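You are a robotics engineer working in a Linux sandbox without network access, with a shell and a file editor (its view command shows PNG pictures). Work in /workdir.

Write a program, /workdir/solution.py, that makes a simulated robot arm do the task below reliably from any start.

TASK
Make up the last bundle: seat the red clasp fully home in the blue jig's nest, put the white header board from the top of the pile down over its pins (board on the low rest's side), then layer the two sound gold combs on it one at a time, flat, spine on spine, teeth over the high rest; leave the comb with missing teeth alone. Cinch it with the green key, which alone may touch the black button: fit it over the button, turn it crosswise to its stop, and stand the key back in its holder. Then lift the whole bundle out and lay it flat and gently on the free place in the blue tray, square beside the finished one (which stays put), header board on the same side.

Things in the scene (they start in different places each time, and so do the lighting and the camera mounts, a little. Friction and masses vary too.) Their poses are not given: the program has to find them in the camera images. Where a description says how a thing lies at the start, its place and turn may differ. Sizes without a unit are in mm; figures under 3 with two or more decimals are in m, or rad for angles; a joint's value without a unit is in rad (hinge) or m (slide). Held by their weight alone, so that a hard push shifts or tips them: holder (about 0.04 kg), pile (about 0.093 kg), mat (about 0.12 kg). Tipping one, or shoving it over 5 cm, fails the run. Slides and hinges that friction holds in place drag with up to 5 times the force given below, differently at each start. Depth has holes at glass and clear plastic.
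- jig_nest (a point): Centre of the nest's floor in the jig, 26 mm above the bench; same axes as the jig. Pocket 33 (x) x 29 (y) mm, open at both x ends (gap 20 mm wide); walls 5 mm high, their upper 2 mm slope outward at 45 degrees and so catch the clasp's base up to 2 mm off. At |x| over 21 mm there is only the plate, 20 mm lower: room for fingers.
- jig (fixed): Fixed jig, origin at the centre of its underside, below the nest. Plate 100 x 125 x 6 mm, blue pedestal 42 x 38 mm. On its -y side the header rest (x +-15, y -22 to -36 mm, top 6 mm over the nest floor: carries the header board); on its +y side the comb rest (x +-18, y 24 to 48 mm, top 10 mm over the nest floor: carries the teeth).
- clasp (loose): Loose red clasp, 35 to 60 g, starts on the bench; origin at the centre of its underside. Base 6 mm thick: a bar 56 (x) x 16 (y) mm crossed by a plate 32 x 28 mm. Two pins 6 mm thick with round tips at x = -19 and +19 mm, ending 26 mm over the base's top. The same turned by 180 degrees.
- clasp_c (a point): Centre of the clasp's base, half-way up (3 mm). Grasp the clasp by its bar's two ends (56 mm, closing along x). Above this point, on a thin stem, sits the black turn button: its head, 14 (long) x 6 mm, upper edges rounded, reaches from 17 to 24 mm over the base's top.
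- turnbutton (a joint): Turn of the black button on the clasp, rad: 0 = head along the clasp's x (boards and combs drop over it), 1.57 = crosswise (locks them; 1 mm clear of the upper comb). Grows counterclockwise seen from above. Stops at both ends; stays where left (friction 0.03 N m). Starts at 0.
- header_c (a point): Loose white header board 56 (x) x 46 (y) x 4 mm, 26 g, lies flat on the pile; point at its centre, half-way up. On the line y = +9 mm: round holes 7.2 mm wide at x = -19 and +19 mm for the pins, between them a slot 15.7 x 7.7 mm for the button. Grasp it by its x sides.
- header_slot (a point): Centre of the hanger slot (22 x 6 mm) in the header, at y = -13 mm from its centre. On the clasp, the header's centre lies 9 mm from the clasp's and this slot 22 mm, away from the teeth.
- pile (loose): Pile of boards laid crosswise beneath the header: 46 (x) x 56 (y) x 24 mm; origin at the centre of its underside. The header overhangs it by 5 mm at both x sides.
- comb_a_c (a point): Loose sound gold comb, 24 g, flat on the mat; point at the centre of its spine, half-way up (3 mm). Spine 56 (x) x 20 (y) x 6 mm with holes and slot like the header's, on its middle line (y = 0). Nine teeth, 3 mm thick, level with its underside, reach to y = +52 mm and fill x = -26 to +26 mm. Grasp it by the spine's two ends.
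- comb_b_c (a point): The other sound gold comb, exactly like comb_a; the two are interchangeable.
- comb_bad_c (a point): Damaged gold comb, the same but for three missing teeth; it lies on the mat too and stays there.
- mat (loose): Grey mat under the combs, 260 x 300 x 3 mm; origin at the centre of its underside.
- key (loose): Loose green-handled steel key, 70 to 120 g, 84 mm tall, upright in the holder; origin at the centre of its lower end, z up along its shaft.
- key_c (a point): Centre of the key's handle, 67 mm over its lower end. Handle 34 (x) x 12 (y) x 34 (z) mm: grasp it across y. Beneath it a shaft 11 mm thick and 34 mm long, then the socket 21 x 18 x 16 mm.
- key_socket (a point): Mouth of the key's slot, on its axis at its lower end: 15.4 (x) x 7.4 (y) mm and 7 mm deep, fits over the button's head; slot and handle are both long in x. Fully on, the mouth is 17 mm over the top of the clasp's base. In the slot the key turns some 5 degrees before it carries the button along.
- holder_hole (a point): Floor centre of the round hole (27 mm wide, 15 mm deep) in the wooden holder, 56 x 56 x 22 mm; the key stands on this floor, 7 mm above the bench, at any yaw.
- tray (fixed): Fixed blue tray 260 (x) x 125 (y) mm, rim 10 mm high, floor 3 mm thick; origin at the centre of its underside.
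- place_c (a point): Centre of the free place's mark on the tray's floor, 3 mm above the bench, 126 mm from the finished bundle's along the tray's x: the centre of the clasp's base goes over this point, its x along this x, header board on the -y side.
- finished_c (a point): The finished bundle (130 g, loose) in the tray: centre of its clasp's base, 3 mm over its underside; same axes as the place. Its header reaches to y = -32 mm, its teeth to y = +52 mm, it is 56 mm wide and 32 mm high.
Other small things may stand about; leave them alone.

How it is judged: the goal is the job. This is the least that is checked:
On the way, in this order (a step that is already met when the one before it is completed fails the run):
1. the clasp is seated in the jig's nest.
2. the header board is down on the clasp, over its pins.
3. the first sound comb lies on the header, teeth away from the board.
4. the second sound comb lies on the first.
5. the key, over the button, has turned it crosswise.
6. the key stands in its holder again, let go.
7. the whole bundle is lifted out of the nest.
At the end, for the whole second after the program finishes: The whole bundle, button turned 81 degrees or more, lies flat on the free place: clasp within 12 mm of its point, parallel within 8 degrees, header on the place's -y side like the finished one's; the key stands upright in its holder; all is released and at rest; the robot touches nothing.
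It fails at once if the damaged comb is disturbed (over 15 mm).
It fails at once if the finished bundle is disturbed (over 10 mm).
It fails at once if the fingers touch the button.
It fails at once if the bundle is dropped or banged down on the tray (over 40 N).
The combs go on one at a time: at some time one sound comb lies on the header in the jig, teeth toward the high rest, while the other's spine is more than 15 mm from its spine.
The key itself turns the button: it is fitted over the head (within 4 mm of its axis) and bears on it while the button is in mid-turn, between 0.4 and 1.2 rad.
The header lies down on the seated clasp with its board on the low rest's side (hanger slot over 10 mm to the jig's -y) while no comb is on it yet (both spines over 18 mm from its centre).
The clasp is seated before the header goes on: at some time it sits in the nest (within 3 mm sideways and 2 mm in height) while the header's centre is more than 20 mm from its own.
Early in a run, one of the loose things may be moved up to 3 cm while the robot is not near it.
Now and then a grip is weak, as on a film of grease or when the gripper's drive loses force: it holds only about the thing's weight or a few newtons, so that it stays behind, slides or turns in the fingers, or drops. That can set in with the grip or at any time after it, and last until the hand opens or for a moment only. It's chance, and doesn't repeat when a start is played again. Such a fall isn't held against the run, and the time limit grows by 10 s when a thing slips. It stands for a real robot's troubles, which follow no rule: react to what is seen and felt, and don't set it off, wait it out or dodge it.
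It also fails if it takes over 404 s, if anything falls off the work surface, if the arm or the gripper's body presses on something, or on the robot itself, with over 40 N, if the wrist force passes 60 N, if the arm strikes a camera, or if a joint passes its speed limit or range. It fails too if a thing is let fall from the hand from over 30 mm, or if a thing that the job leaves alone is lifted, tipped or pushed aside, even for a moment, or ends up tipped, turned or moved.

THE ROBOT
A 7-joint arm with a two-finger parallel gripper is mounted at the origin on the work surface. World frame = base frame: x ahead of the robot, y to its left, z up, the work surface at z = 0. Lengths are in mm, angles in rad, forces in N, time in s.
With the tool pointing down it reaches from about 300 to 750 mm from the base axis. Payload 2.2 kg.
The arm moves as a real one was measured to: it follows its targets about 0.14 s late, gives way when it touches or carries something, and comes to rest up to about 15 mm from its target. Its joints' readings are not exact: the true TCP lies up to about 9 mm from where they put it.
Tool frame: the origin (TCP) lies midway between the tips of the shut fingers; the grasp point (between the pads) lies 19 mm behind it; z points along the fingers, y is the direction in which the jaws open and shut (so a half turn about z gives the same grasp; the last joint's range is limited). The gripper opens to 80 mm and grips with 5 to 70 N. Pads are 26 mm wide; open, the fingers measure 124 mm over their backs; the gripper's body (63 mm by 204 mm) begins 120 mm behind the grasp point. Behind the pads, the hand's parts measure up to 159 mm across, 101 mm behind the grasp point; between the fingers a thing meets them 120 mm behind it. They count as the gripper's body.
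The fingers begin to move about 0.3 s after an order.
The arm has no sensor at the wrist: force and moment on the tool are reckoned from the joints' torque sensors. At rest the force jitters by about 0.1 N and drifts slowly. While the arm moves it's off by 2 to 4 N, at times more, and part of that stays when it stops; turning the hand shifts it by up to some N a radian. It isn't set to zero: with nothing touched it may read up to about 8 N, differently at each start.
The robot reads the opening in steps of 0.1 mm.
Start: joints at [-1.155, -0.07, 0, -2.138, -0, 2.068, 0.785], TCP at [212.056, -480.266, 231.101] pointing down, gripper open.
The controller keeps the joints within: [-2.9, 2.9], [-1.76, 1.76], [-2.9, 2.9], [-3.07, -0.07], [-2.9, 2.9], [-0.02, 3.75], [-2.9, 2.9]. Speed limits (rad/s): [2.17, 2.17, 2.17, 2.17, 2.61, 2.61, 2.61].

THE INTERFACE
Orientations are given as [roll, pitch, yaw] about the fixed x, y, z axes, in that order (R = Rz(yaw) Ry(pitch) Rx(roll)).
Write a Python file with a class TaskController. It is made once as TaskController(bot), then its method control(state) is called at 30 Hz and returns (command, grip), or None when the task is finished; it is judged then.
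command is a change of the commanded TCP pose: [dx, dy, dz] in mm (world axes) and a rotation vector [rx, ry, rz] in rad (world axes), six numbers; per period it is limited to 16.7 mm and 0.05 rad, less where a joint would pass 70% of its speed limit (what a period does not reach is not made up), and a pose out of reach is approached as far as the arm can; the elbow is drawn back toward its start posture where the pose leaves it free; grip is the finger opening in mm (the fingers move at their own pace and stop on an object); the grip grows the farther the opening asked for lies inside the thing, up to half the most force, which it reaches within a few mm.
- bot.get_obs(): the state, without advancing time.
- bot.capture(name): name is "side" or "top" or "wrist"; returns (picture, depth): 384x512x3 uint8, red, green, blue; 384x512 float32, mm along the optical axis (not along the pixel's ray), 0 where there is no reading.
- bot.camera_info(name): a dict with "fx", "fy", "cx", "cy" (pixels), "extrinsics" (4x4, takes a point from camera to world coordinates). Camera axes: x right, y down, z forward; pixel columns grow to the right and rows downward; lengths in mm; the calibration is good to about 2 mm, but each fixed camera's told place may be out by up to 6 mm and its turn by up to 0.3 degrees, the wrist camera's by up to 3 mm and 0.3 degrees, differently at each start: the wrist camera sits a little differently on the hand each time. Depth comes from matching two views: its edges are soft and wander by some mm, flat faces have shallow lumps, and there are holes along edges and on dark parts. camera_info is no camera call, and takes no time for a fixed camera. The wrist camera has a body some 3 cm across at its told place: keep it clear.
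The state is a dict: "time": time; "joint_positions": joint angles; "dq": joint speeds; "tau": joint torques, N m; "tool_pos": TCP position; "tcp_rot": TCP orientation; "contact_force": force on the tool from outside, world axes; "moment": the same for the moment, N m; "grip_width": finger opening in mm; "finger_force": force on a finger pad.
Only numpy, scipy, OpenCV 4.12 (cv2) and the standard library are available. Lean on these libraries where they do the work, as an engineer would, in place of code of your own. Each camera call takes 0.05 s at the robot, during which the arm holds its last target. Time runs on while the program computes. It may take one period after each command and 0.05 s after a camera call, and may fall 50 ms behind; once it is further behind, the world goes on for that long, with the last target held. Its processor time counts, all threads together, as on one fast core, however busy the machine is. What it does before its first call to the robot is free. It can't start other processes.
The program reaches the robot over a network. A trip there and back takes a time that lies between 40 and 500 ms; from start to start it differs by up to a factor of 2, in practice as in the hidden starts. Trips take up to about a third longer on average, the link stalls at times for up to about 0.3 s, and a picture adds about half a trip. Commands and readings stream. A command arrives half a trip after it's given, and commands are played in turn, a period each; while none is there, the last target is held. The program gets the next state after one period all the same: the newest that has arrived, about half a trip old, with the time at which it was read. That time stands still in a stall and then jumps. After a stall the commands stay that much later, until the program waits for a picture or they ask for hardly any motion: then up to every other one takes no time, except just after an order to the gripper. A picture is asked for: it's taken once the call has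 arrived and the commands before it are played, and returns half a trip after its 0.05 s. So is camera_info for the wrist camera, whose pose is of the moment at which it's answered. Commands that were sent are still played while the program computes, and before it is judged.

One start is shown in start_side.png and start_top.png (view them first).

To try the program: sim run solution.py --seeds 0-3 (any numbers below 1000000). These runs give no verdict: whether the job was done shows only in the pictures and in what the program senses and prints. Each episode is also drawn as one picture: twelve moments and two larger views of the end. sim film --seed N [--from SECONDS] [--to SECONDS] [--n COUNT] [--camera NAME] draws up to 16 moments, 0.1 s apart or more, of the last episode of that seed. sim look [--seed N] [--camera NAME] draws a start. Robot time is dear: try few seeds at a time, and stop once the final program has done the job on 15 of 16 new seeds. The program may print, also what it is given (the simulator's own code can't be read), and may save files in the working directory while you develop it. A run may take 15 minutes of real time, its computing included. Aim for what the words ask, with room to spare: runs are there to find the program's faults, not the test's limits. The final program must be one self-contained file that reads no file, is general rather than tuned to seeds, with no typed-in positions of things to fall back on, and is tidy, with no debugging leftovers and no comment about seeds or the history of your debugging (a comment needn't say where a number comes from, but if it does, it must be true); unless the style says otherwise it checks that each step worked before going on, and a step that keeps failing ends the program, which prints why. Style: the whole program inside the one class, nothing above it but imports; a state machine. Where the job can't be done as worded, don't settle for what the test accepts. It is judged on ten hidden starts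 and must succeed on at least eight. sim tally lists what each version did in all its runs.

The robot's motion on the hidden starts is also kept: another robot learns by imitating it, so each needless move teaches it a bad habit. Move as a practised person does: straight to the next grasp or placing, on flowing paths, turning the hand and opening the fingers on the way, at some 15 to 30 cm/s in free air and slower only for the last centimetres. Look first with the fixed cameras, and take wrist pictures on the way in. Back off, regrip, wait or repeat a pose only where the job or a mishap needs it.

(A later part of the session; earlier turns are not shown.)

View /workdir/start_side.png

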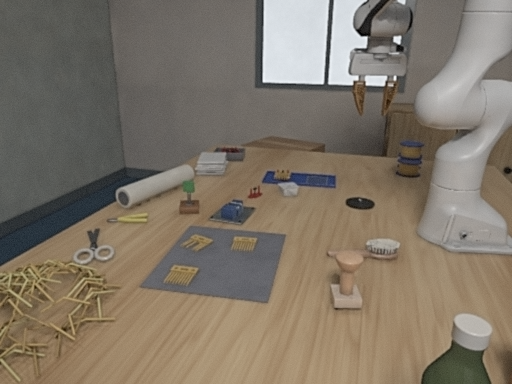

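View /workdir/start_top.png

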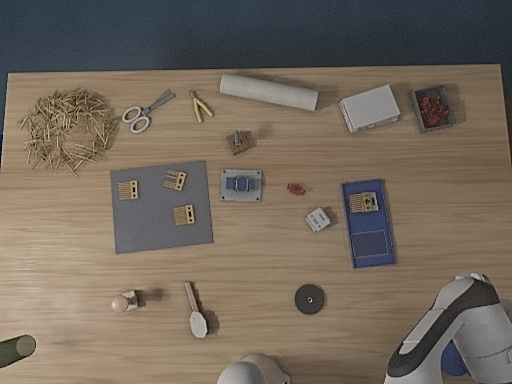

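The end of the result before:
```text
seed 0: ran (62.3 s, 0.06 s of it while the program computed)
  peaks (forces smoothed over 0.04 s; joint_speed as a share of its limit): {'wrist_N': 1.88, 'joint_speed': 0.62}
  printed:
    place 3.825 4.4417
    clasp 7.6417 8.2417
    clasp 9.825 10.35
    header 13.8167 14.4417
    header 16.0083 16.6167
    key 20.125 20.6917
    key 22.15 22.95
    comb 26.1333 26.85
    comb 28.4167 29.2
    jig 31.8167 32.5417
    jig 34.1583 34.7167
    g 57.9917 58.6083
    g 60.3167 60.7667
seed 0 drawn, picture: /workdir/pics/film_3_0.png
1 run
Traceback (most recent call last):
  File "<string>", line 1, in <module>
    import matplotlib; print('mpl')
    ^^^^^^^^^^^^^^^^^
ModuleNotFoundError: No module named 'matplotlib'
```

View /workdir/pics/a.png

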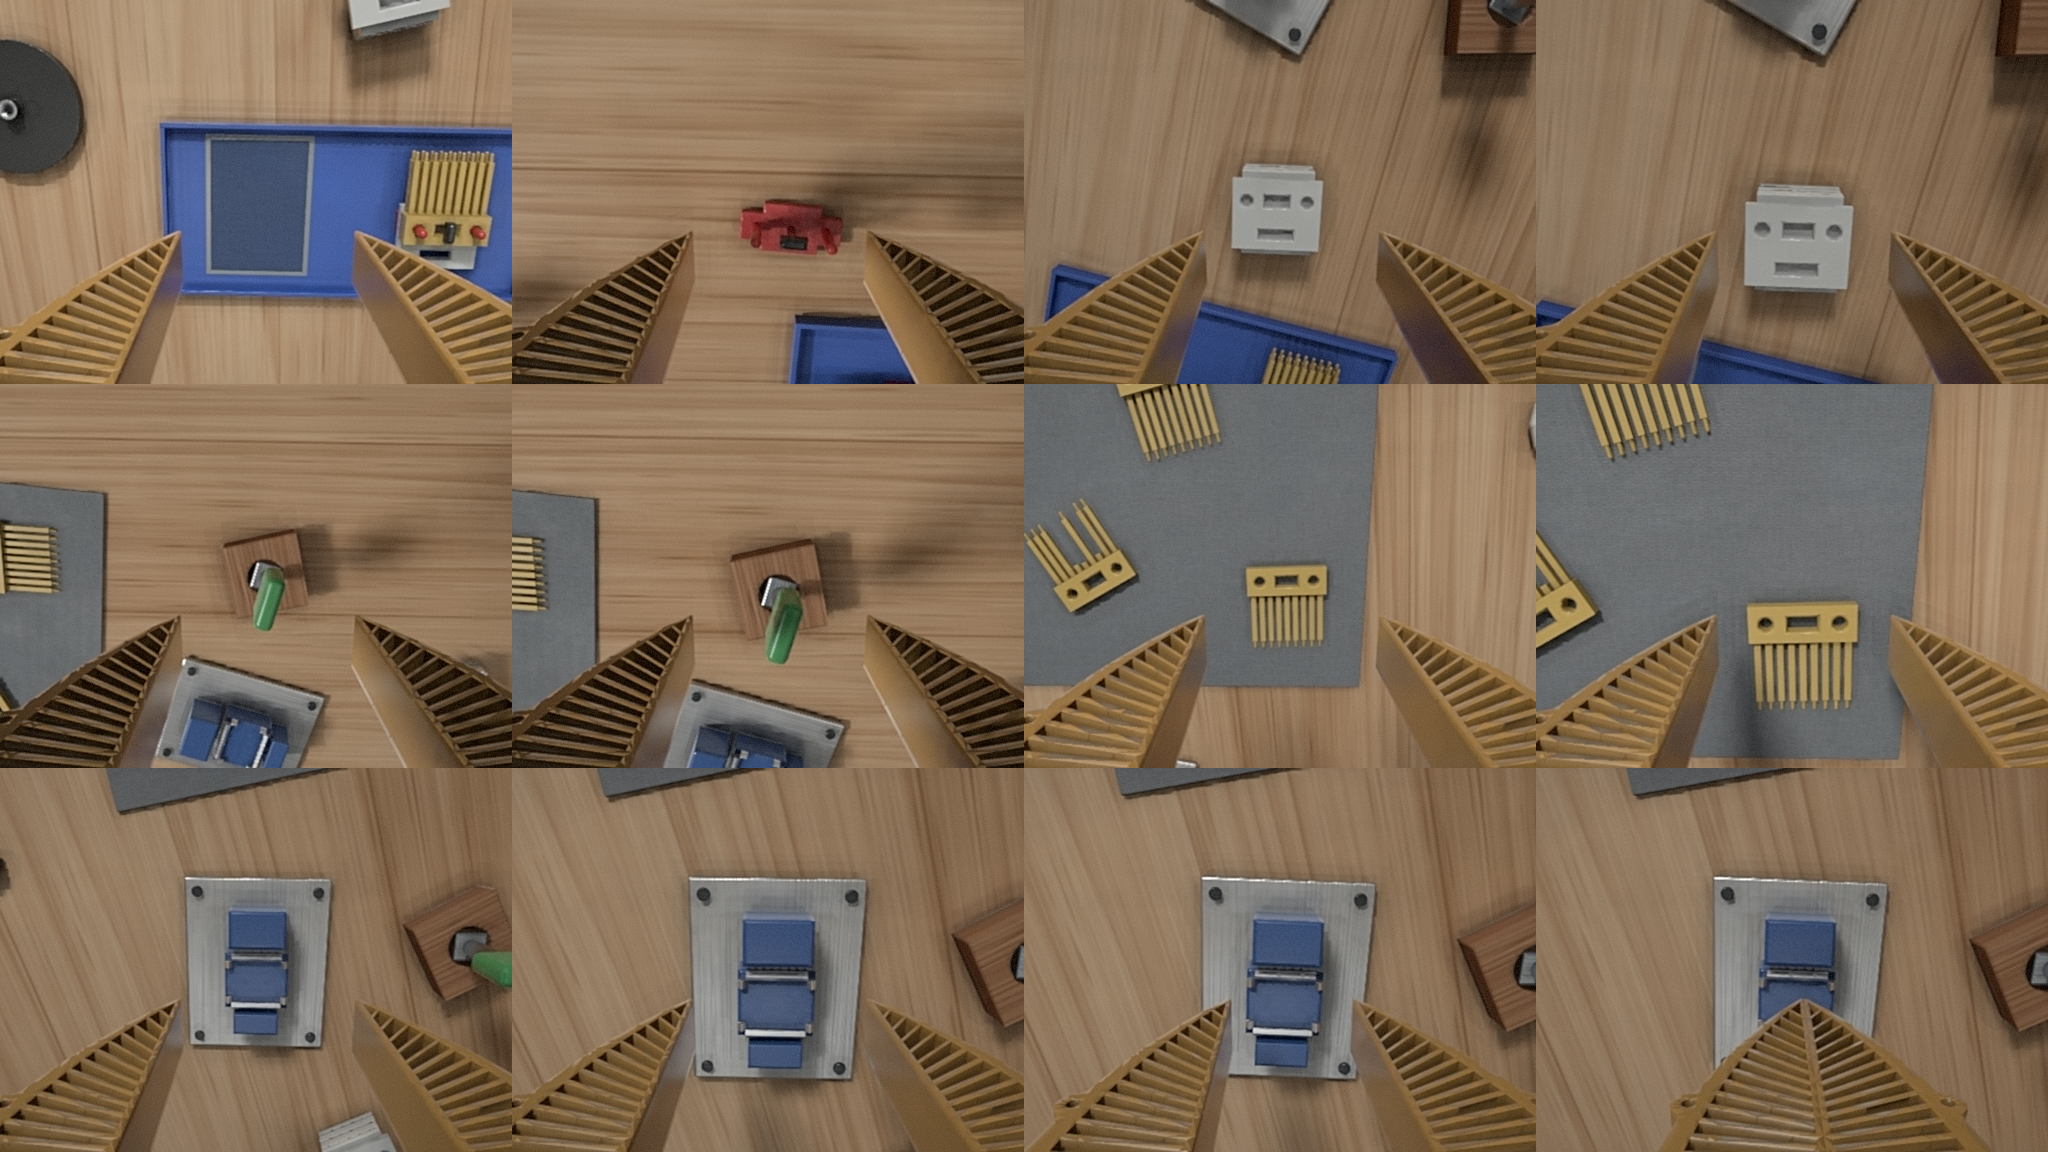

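```bash
cd /workdir; cat > u.py <<'E'
import pickle,numpy as np,cv2
from scipy.spatial.transform import Rotation as R
np.set_printoptions(precision=2,suppress=True,linewidth=170)
def plot(t,panels,fn,W=1800,H=230):
    out=[];t=np.array(t)
    for name,Y in panels:
        Y=np.array(Y).reshape(len(t),-1);im=np.full((H,W,3),255,'u1');lo,hi=np.nanmin(Y),np.nanmax(Y)+1e-9
        X=(60+(t-t[0])/(t[-1]-t[0])*(W-70))
        for v in np.linspace(lo,hi,5):
            y=int(H-15-(v-lo)/(hi-lo)*(H-30));cv2.line(im,(60,y),(W,y),(220,)*3);cv2.putText(im,'%.1f'%v,(0,y+4),0,.45,(0,0,0))
        for v in np.arange(np.ceil(t[0]),t[-1],max(1,int((t[-1]-t[0])/25))):
            x=int(60+(v-t[0])/(t[-1]-t[0])*(W-70));cv2.line(im,(x,0),(x,H),(220,)*3);cv2.putText(im,'%d'%v,(x,H-2),0,.45,(0,0,0))
        for y,c in zip(Y.T,[(0,0,220),(0,160,0),(220,0,0),(0,0,0),(200,0,200),(0,180,220),(200,200,0)]):
            cv2.polylines(im,[np.c_[X,H-15-(y-lo)/(hi-lo)*(H-30)].astype('i4')],False,c,1,cv2.LINE_AA)
        cv2.putText(im,name,(70,14),0,.55,(0,0,0));out.append(im)
    cv2.imwrite(fn,np.vstack(out))
def TT(st):
    T=np.eye(4);T[:3,:3]=R.from_euler('xyz',st['tcp_rot']).as_matrix();T[:3,3]=st['tool_pos'];return T
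o=pickle.load(open('d/s1_4450.pk','rb'));WI=o['wrist_i'];HE=np.linalg.inv(TT(o['st']))@WI['extrinsics']
E
cat > v.py <<'E'
from u import *
l,p=pickle.load(open('d/exp1.pk','rb'))
t=np.arange(len(l))/30
c=np.array([x[1] for x in l]);m=np.array([x[0]['tool_pos'] for x in l])
e=np.array([(R.from_euler('xyz',x[0]['tcp_rot'])*R.from_euler('xyz',[np.pi,0,x[1][3]]).inv()).as_rotvec() for x in l])*57.3
F=np.array([x[0]['contact_force'] for x in l]);q=np.array([x[0]['joint_positions'] for x in l])
plot(t,[('err',np.clip(m-c[:,:3],-20,20)),('rot',np.clip(e,-4,4)),('F',F),('pos',np.clip(m-m[-1],-20,20)),('cmd',np.clip(c-c[-1],-20,20)[:,:3]),('q',np.clip(q-q[-1],-.05,.05)*1000)],'pics/a.png')
ims=[];ds=[]
for k in (2,4,6,8,10,12):
    n,(im,d),st=p[k];E=TT(st)@HE;i=WI;v,u=np.mgrid[:384,:512]
    P=np.stack([(u-i['cx'])/i['fx']*d,(v-i['cy'])/i['fy']*d,d],-1)@E[:3,:3].T+E[:3,3]
    z=cv2.applyColorMap(np.clip((P[...,2]+10)*5,0,255).astype('u1'),cv2.COLORMAP_JET);z[d==0]=0
    ims.append(cv2.resize(im[130:330,170:370,::-1],None,fx=3.2,fy=3.2,interpolation=cv2.INTER_CUBIC));ds.append(cv2.resize(z,(320,240)))
    Q=P[(d>0)&(abs(P[...,2])<12)]
    for _ in range(5):
        a=np.linalg.lstsq(np.c_[Q[:,:2]-st['tool_pos'][:2],np.ones(len(Q))],Q[:,2],rcond=None)[0];r=np.c_[Q[:,:2]-st['tool_pos'][:2],np.ones(len(Q))]@a-Q[:,2];Q=Q[abs(r)<2*r.std()]
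    print(n,a*[57,57,1],r.std())
cv2.imwrite('pics/b.png',np.vstack([np.hstack(ims[:3]),np.hstack(ims[3:]),np.hstack(ds)]))
print([round(x[0]['grip_width'],1) for x in l[-104:]])
print(np.diff([x[0]['time'] for x in l[-400:-110]])*30)
E
python3 v.py
```

View /workdir/pics/a.png

View /workdir/pics/b.png

```text
clasp [ 0.23 -0.13  4.97] 0.5442510039802549
header [ 0.07 -0.56  3.87] 0.5513745283378255
key [0.3  0.13 4.73] 0.7160037015702228
comb [-0.57 -0.19  7.05] 1.005965799654032
jig [ 0.1  -0.17  3.79] 0.5844995117318416
g [ 0.1  -0.18  3.78] 0.5633014078661016
[80.0, 80.0, 80.0, 80.0, 80.0, 80.0, 80.0, 80.0, 80.0, 80.0, 80.0, 80.0, 80.0, 80.0, 80.0, 80.0, 80.0, 80.0, 80.0, 80.0, 80.0, 80.0, 78.9, 76.7, 74.5, 71.5, 68.4, 62.6, 59.5, 57.8, 56.9, 56.8, 56.4, 56.2, 56.1, 56.1, 56.1, 56.1, 56.1, 56.0, 56.0, 56.0, 56.0, 56.0, 56.0, 56.0, 56.0, 56.0, 56.0, 56.0, 56.0, 56.0, 56.0, 56.0, 56.0, 56.0, 56.0, 56.0, 56.0, 56.0, 56.0, 56.0, 56.0, 56.0, 56.0, 56.0, 56.0, 56.0, 56.0, 56.0, 56.0, 56.0, 55.2, 53.2, 50.5, 47.6, 44.3, 41.1, 37.8, 35.4, 32.0, 28.7, 25.4, 22.8, 19.5, 16.2, 12.8, 11.2, 8.7, 5.4, 2.6, 0.5, 0.5, 0.5, 0.5, 0.5, 0.5, 0.5, 0.5, 0.5, 0.5, 0.5, 0.5, 0.5]
[1.   1.   1.   0.75 0.   0.   1.   1.   1.   1.25 1.   1.   1.   0.25 1.   1.   1.   3.25 1.   0.75 1.   1.   0.   2.75 1.   0.75 0.75 1.   1.   1.   0.5  1.   1.
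 1.   2.   1.   1.   0.75 1.   1.   1.   0.5  1.   1.   1.   0.5  1.   1.   1.   2.   1.   1.   0.   0.75 1.   1.   1.   2.5  1.   0.75 1.   1.   1.   1.25 1.   1.
 0.5  0.   0.   0.75 1.   1.   1.   3.25 0.5  0.25 1.   1.   1.   2.25 1.   1.25 1.   1.   1.   0.25 0.75 1.   1.   1.   0.25 1.   1.   1.   2.25 1.   1.   0.   1.
 1.   1.   2.5  1.   1.   1.   1.   1.   0.5  0.75 1.   1.   1.   1.   1.   1.   1.75 1.   1.   1.   1.   1.   1.   0.5  1.   1.   1.   1.5  1.   1.   1.   0.5  0.
 0.   0.   3.75 1.   1.   1.   0.   1.   1.   1.   2.   1.   1.   1.75 1.   1.   1.   1.   1.   1.25 1.   1.   1.   0.5  0.   0.   0.75 1.   1.   1.75 1.   1.   2.75
 1.   0.75 0.75 1.   1.   1.75 1.   1.   1.   0.   0.5  1.   1.   1.   2.5  1.   0.25 0.   0.   1.   1.   1.   3.5  1.   0.25 1.   1.   1.   1.5  1.   1.   0.75 0.
 1.   1.   1.   2.5  1.   0.75 1.   1.   1.   1.5  1.   1.   1.   1.   1.   1.   1.   1.   1.   1.   1.   1.   1.   1.   1.   1.   1.   1.   1.   1.   1.   0.5  0.25
 1.   1.   1.   2.   1.   1.   0.   0.75 1.   1.   2.25 1.   1.   1.25 1.   1.   1.   0.25 1.   1.   1.   0.5  0.5  1.   1.   1.   2.25 1.   1.25 1.   1.   1.   0.75
 1.   1.   1.25 1.   1.   1.   0.5  0.5  1.   1.   1.   2.   1.   0.75 0.25 1.   1.   1.   1.   1.   1.   1.   1.25 1.   1.  ]
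```

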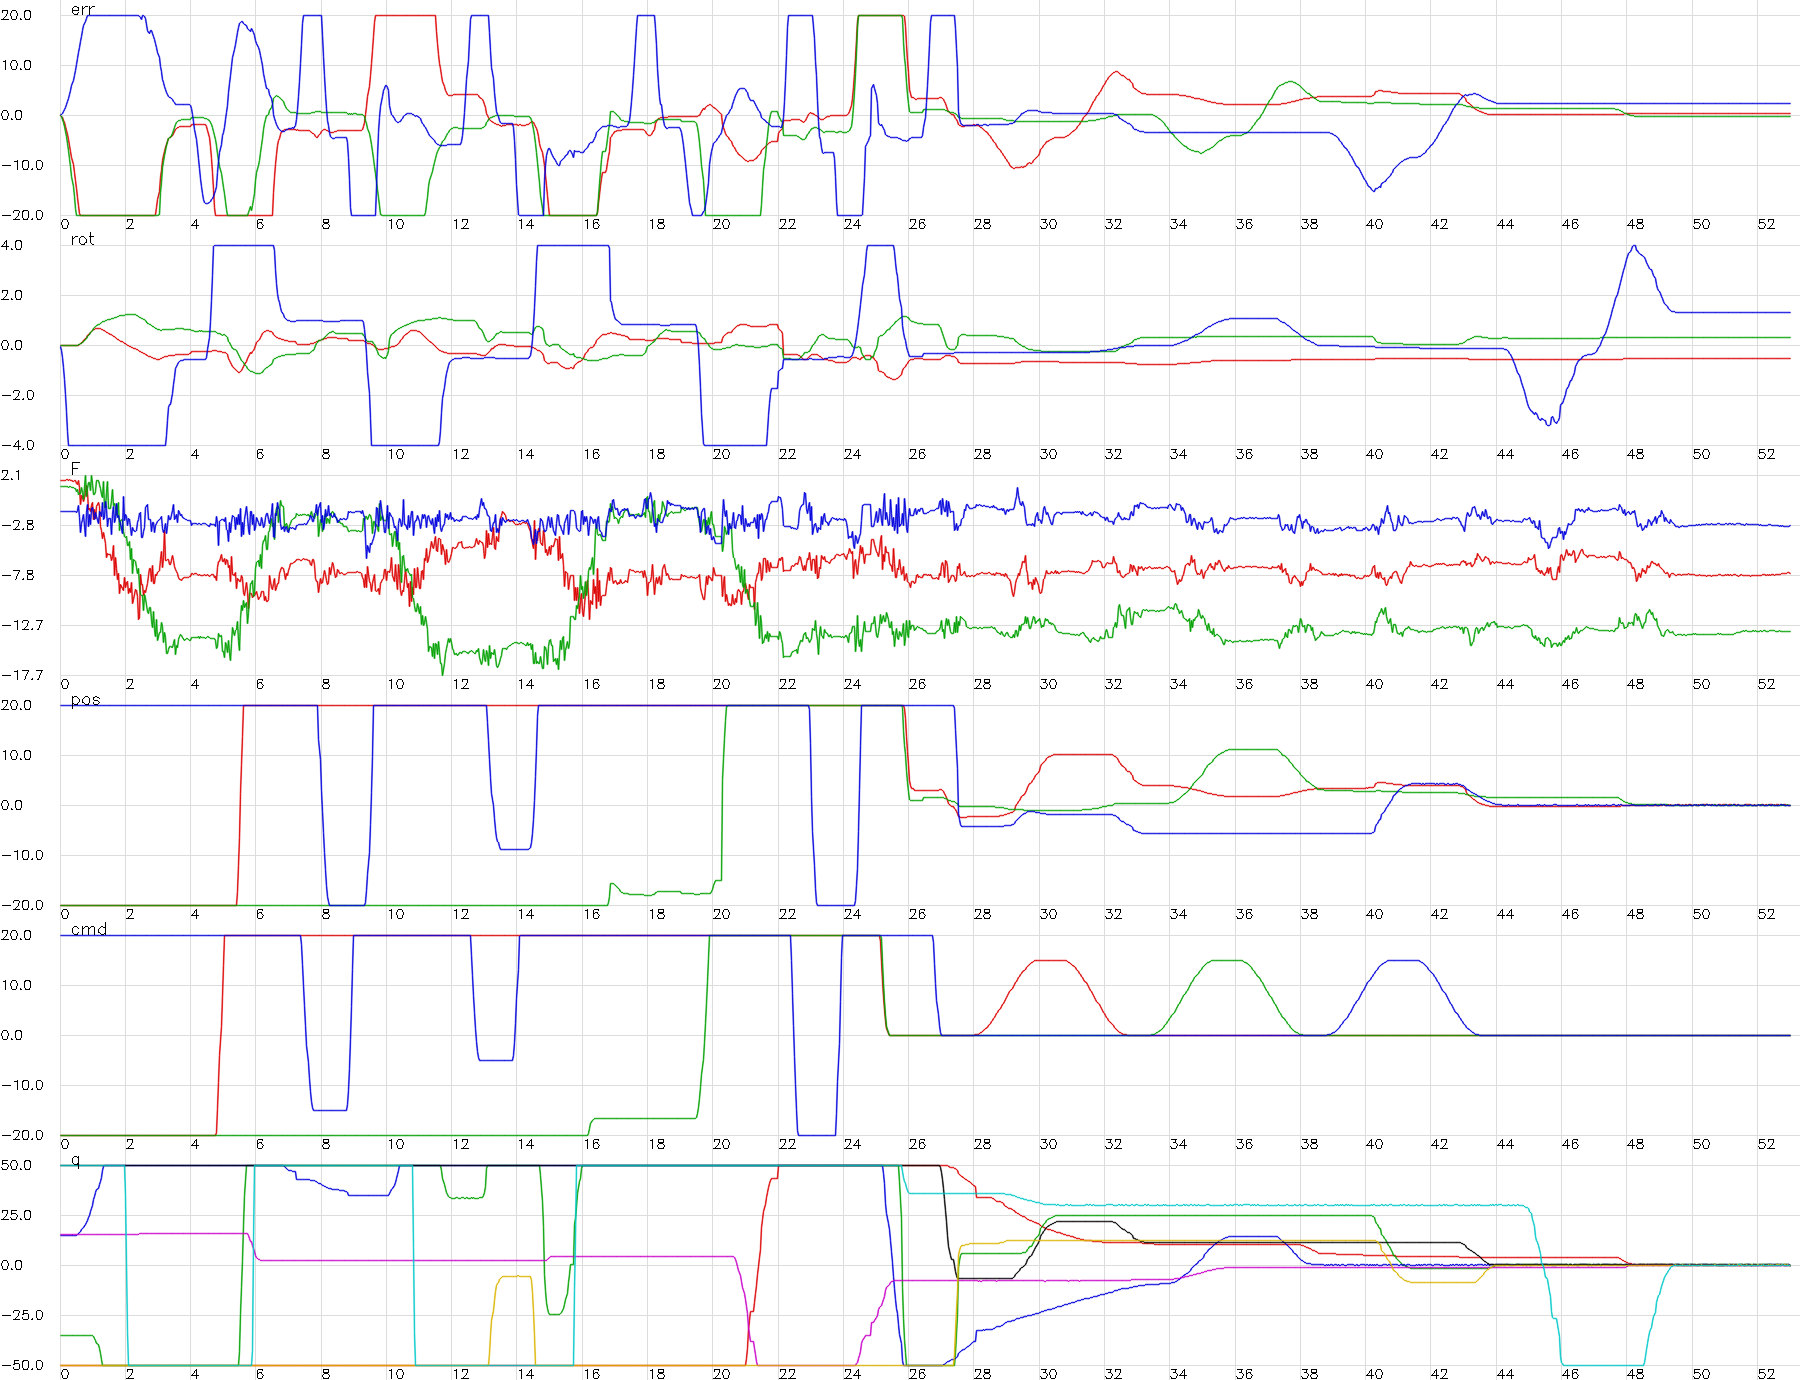

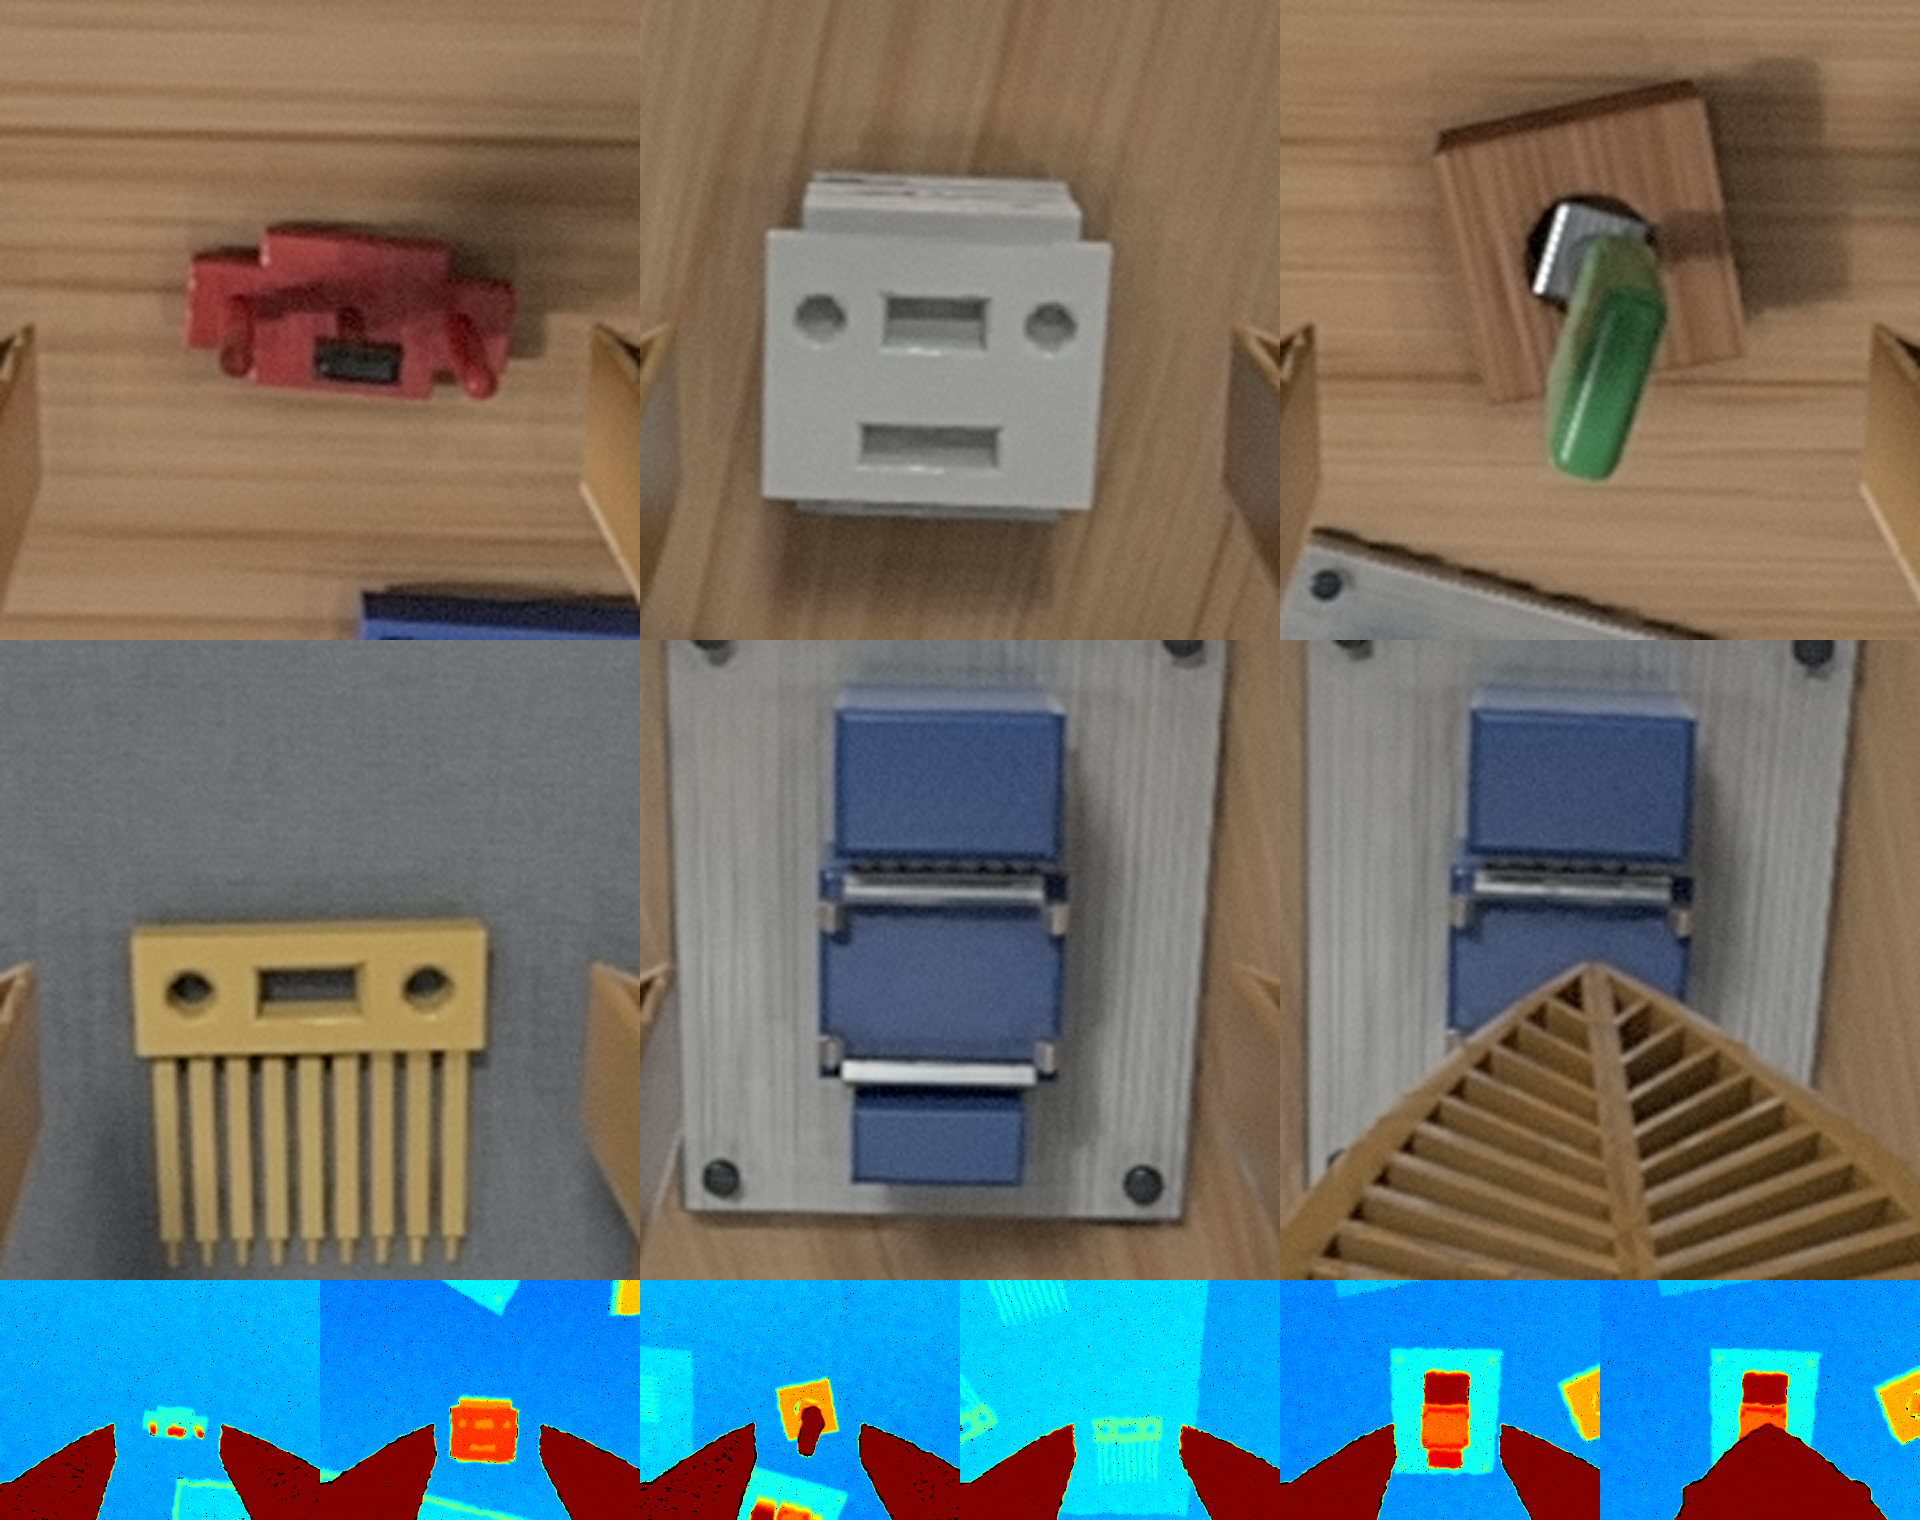

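```bash
cd /workdir; cat >> u.py <<'E'
DH=[(0,333,0),(0,0,-1),(0,316,1),(82.5,0,1),(-82.5,384,-1),(0,0,1),(88,0,1)]
def fk(q,L=317):
    T=np.eye(4);Z=[];O=[]
    for (a,d,al),t in zip(DH,q):
        ca,sa=np.cos(al*np.pi/2),np.sin(al*np.pi/2);c,s=np.cos(t),np.sin(t)
        T=T@np.array([[c,-s,0,a],[s*ca,c*ca,-sa,-d*sa],[s*sa,c*sa,ca,d*ca],[0,0,0,1]]);Z.append(T[:3,2]);O.append(T[:3,3])
    F=np.eye(4);F[:3,:3]=R.from_euler('z',-np.pi/4).as_matrix();F[2,3]=L;T=T@F;Z=np.array(Z)
    return T,np.r_[np.cross(Z,T[:3,3]-np.array(O)).T,Z.T]
E
cat > v.py <<'E'
from u import *
l,p=pickle.load(open('d/exp1.pk','rb'))
for k in (0,300,700): print((np.linalg.inv(fk(l[k][0]['joint_positions'],0)[0])@TT(l[k][0]))[:3].ravel())
L=(np.linalg.inv(fk(l[0][0]['joint_positions'],0)[0])@TT(l[0][0]))[2,3]
q=np.array([x[0]['joint_positions'] for x in l]);dq=np.array([x[0]['dq'] for x in l]);t=np.arange(len(l))/30
best=None
for kn in (.003,.006,.01,.02,.033,.05,.1):
    qc=q[0].copy();Q=[]
    for st,c in l:
        for it in range(2):
            T,J=fk(qc,L);e=np.r_[c[:3]-T[:3,3],(R.from_euler('xyz',[np.pi,0,c[3]])*R.from_matrix(T[:3,:3]).inv()).as_rotvec()]
            P=np.linalg.pinv(J);qc=qc+P@e+(it==0)*kn*(np.eye(7)-P@J)@(q[0]-qc)
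        Q.append(qc)
    Q=np.array(Q);r=np.abs(np.roll(Q,12,0)-q)[20:].mean(0)*1e3;print(kn,r)
    if best is None or r.sum()<best[0]:best=(r.sum(),Q)
Q=best[1];print(q[::150])
D=np.roll(Q,9,0)-q;D[:9]=0
plot(t,[('q%d'%(j+1),np.c_[np.clip(D[:,j]*1e3,-30,30),np.clip(dq[:,j]*140,-30,30)]) for j in range(7)],'pics/a.png')
E
python3 v.py
```

View /workdir/pics/a.png

```text
[  1.   -0.    0.   -0.    0.    1.   -0.   -0.   -0.    0.    1.  312.3]
[  1.   -0.    0.    0.    0.    1.   -0.   -0.   -0.    0.    1.  312.3]
[  1.   -0.    0.    0.    0.    1.   -0.   -0.   -0.    0.    1.  312.3]
0.003 [522.95  41.66 536.53  29.65 101.76  22.83  89.92]
0.006 [512.09  40.98 525.65  29.67 101.66  22.76  89.1 ]
0.01 [507.65  40.25 521.12  29.65 101.4   22.56  88.59]
0.02 [504.55  39.52 517.9   29.64 101.31  22.42  88.33]
0.033 [503.44  39.25 516.63  29.64 101.35  22.39  88.35]
0.05 [503.02  39.12 516.06  29.64 101.36  22.38  88.43]
0.1 [502.87  38.97 515.7   29.64 101.36  22.38  88.59]
[[-1.16 -0.07  0.   -2.14 -0.    2.07  0.79]
 [-0.6  -0.12  0.07 -2.51  0.    2.39 -1.29]
 [-0.29  0.44  0.02 -1.71 -0.01  2.16  0.5 ]
 [-0.24 -0.06  0.06 -2.42 -0.01  2.36 -1.17]
 [ 0.07  0.22  0.04 -2.07 -0.01  2.29  0.89]
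 [ 0.38  0.37  0.06 -1.83 -0.04  2.2  -0.23]
 [ 0.22 -0.02 -0.04 -2.57 -0.02  2.55 -0.31]
 [ 0.21 -0.01 -0.01 -2.57 -0.02  2.55 -0.31]
 [ 0.21 -0.01 -0.01 -2.57 -0.02  2.55 -0.31]
 [ 0.21 -0.04 -0.01 -2.58 -0.02  2.54 -0.31]
 [ 0.2  -0.04 -0.01 -2.58 -0.02  2.54 -0.34]]
```

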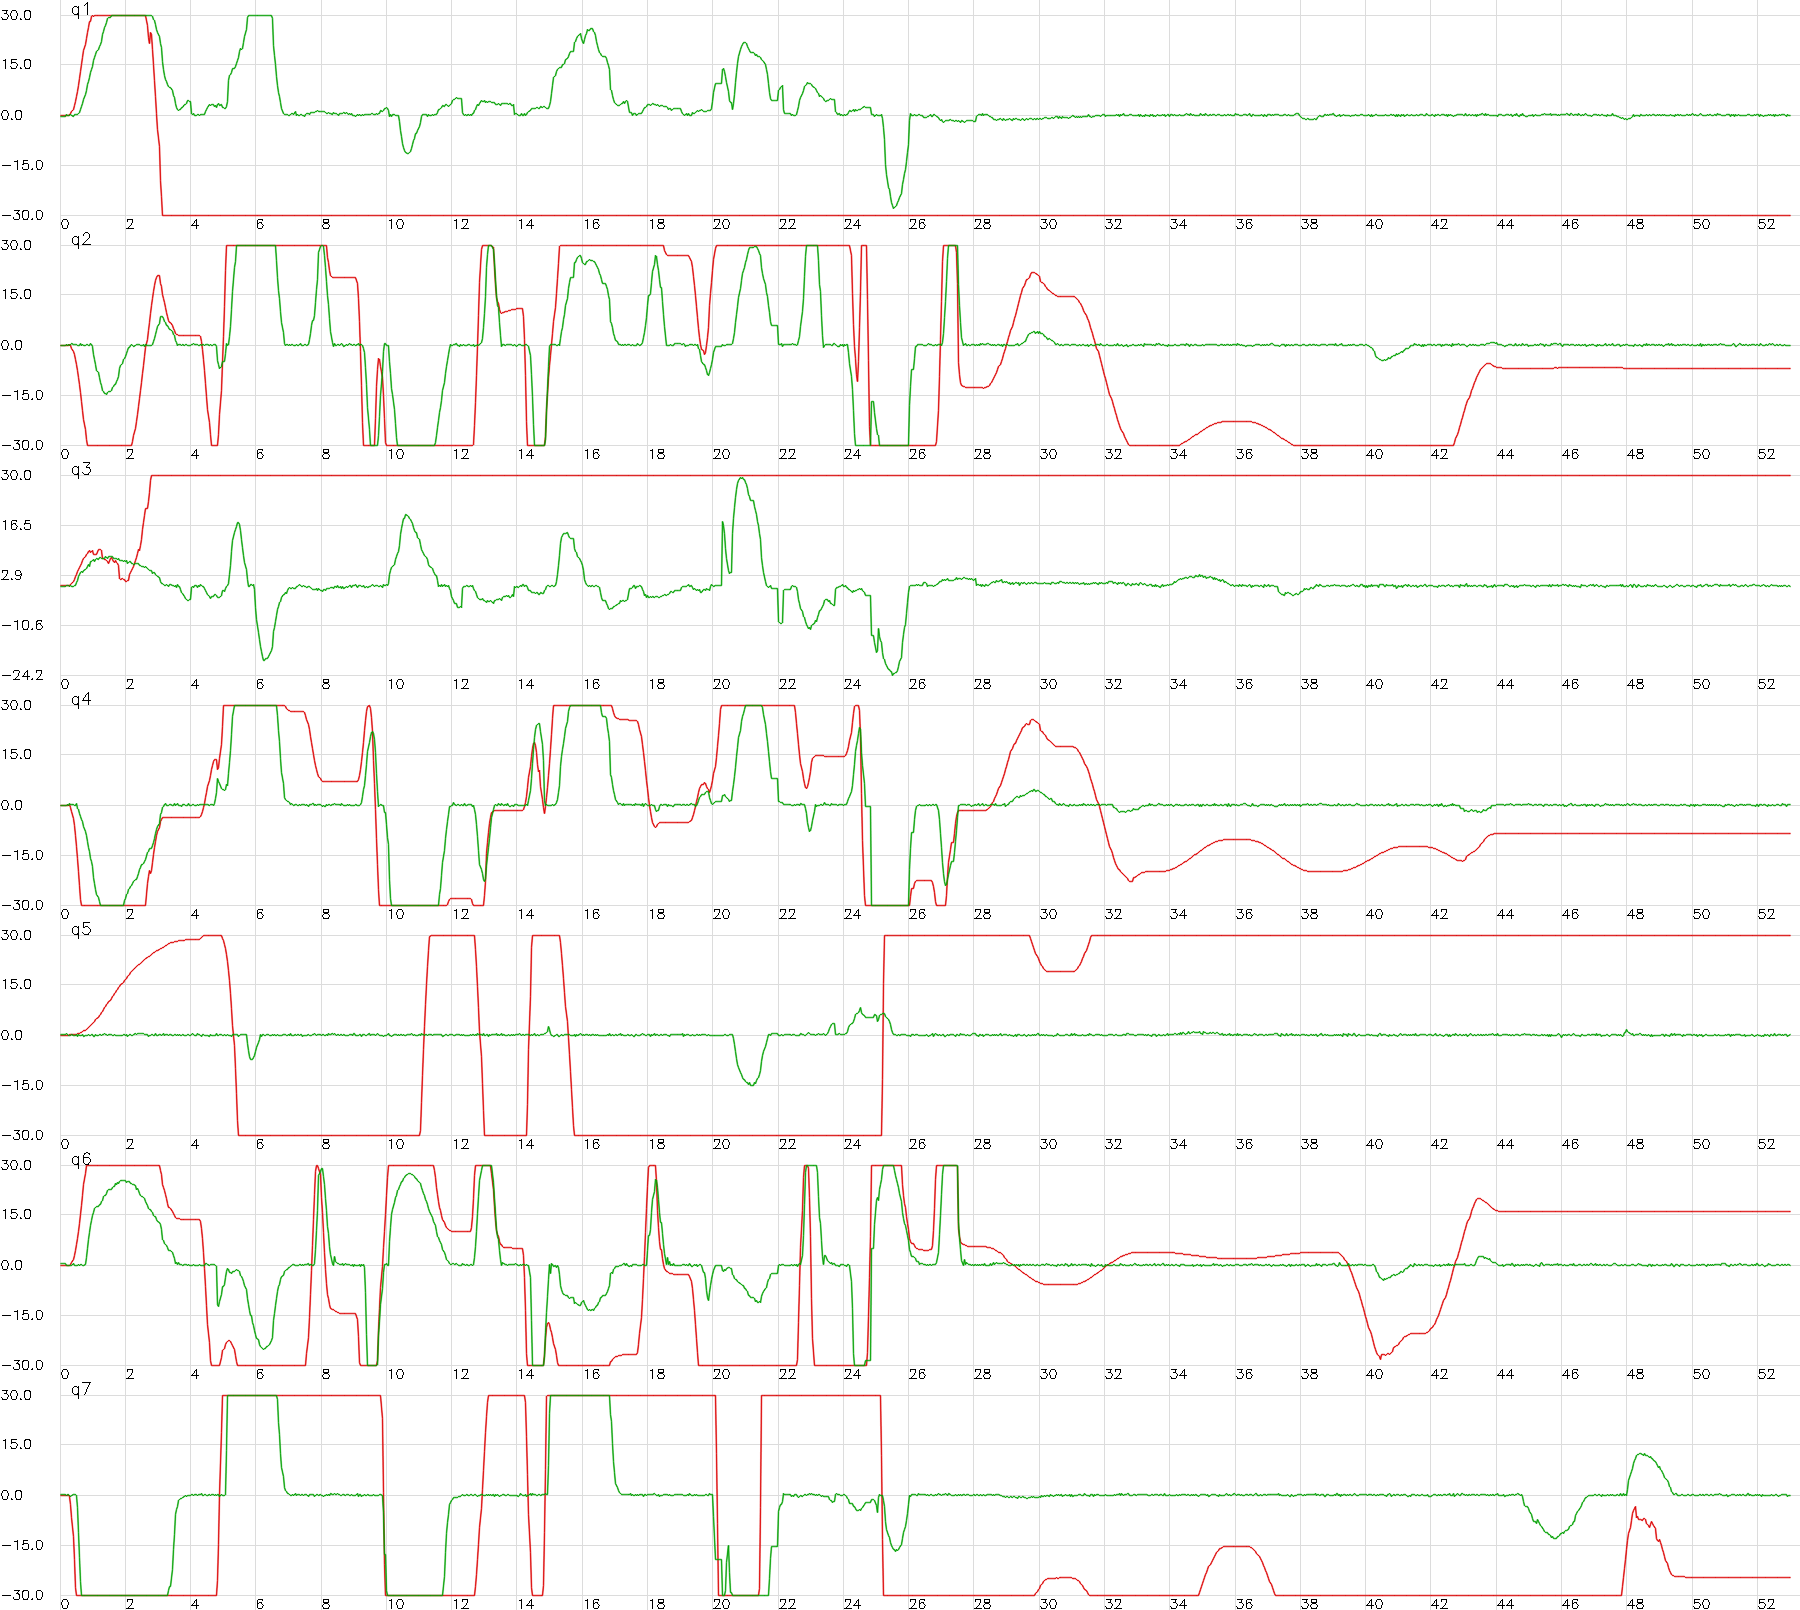

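```bash
cd /workdir; cat > v.py <<'E'
from u import *
l,p=pickle.load(open('d/exp1.pk','rb'));L=312.3
q=np.array([x[0]['joint_positions'] for x in l]);dq=np.array([x[0]['dq'] for x in l]);t=np.arange(len(l))/30
best=None
for kn in (.02,.033,.05,.1,.2):
    qc=q[0].copy();Q=[]
    for st,c in l:
        for it in range(2):
            T,J=fk(qc,L);e=np.r_[c[:3]-T[:3,3],(R.from_euler('xyz',[np.pi,0,c[3]])*R.from_matrix(T[:3,:3]).inv()).as_rotvec()]
            P=np.linalg.pinv(J);qc=qc+P@e+(it==0)*kn*(np.eye(7)-P@J)@((q[0]-qc)*[0,0,1,0,0,0,0])
        Q.append(qc)
    Q=np.array(Q);r=np.abs(np.roll(Q,15,0)-q)[20:].mean(0)*1e3;print(kn,r)
    if best is None or r.sum()<best[0]:best=(r.sum(),Q)
Q=best[1]
D=np.roll(Q,11,0)-q;D[:11]=0
tau=[]
for qq,d,v in zip(q,D,dq):
    J=fk(qq,107)[1];J[:3]/=1000
    tau.append((np.diag([40,30,50,25,35,25,10])+J.T@np.diag([750]*3+[15]*3)@J)@d-(np.diag([4,6,5,5,3,2,1])+J.T@np.diag([37]*3+[2]*3)@J)@v)
tau=np.array(tau)
plot(t,[('q%d'%(j+1),np.c_[np.clip(D[:,j]*1e3,-30,30),np.clip(dq[:,j]*500,-30,30),np.clip(tau[:,j]*10,-30,30)]) for j in range(7)],'pics/a.png')
E
python3 v.py
```

View /workdir/pics/a.png

```text
0.02 [17.42 21.22 16.39 22.5  15.08 14.65 30.14]
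0.033 [23.63 21.13 19.8  22.5  15.01 14.59 30.49]
0.05 [32.19 21.07 28.8  22.49 16.5  14.57 30.96]
0.1 [42.54 20.99 39.17 22.49 18.1  14.55 31.79]
0.2 [48.04 20.95 44.47 22.48 18.73 14.53 32.32]
```

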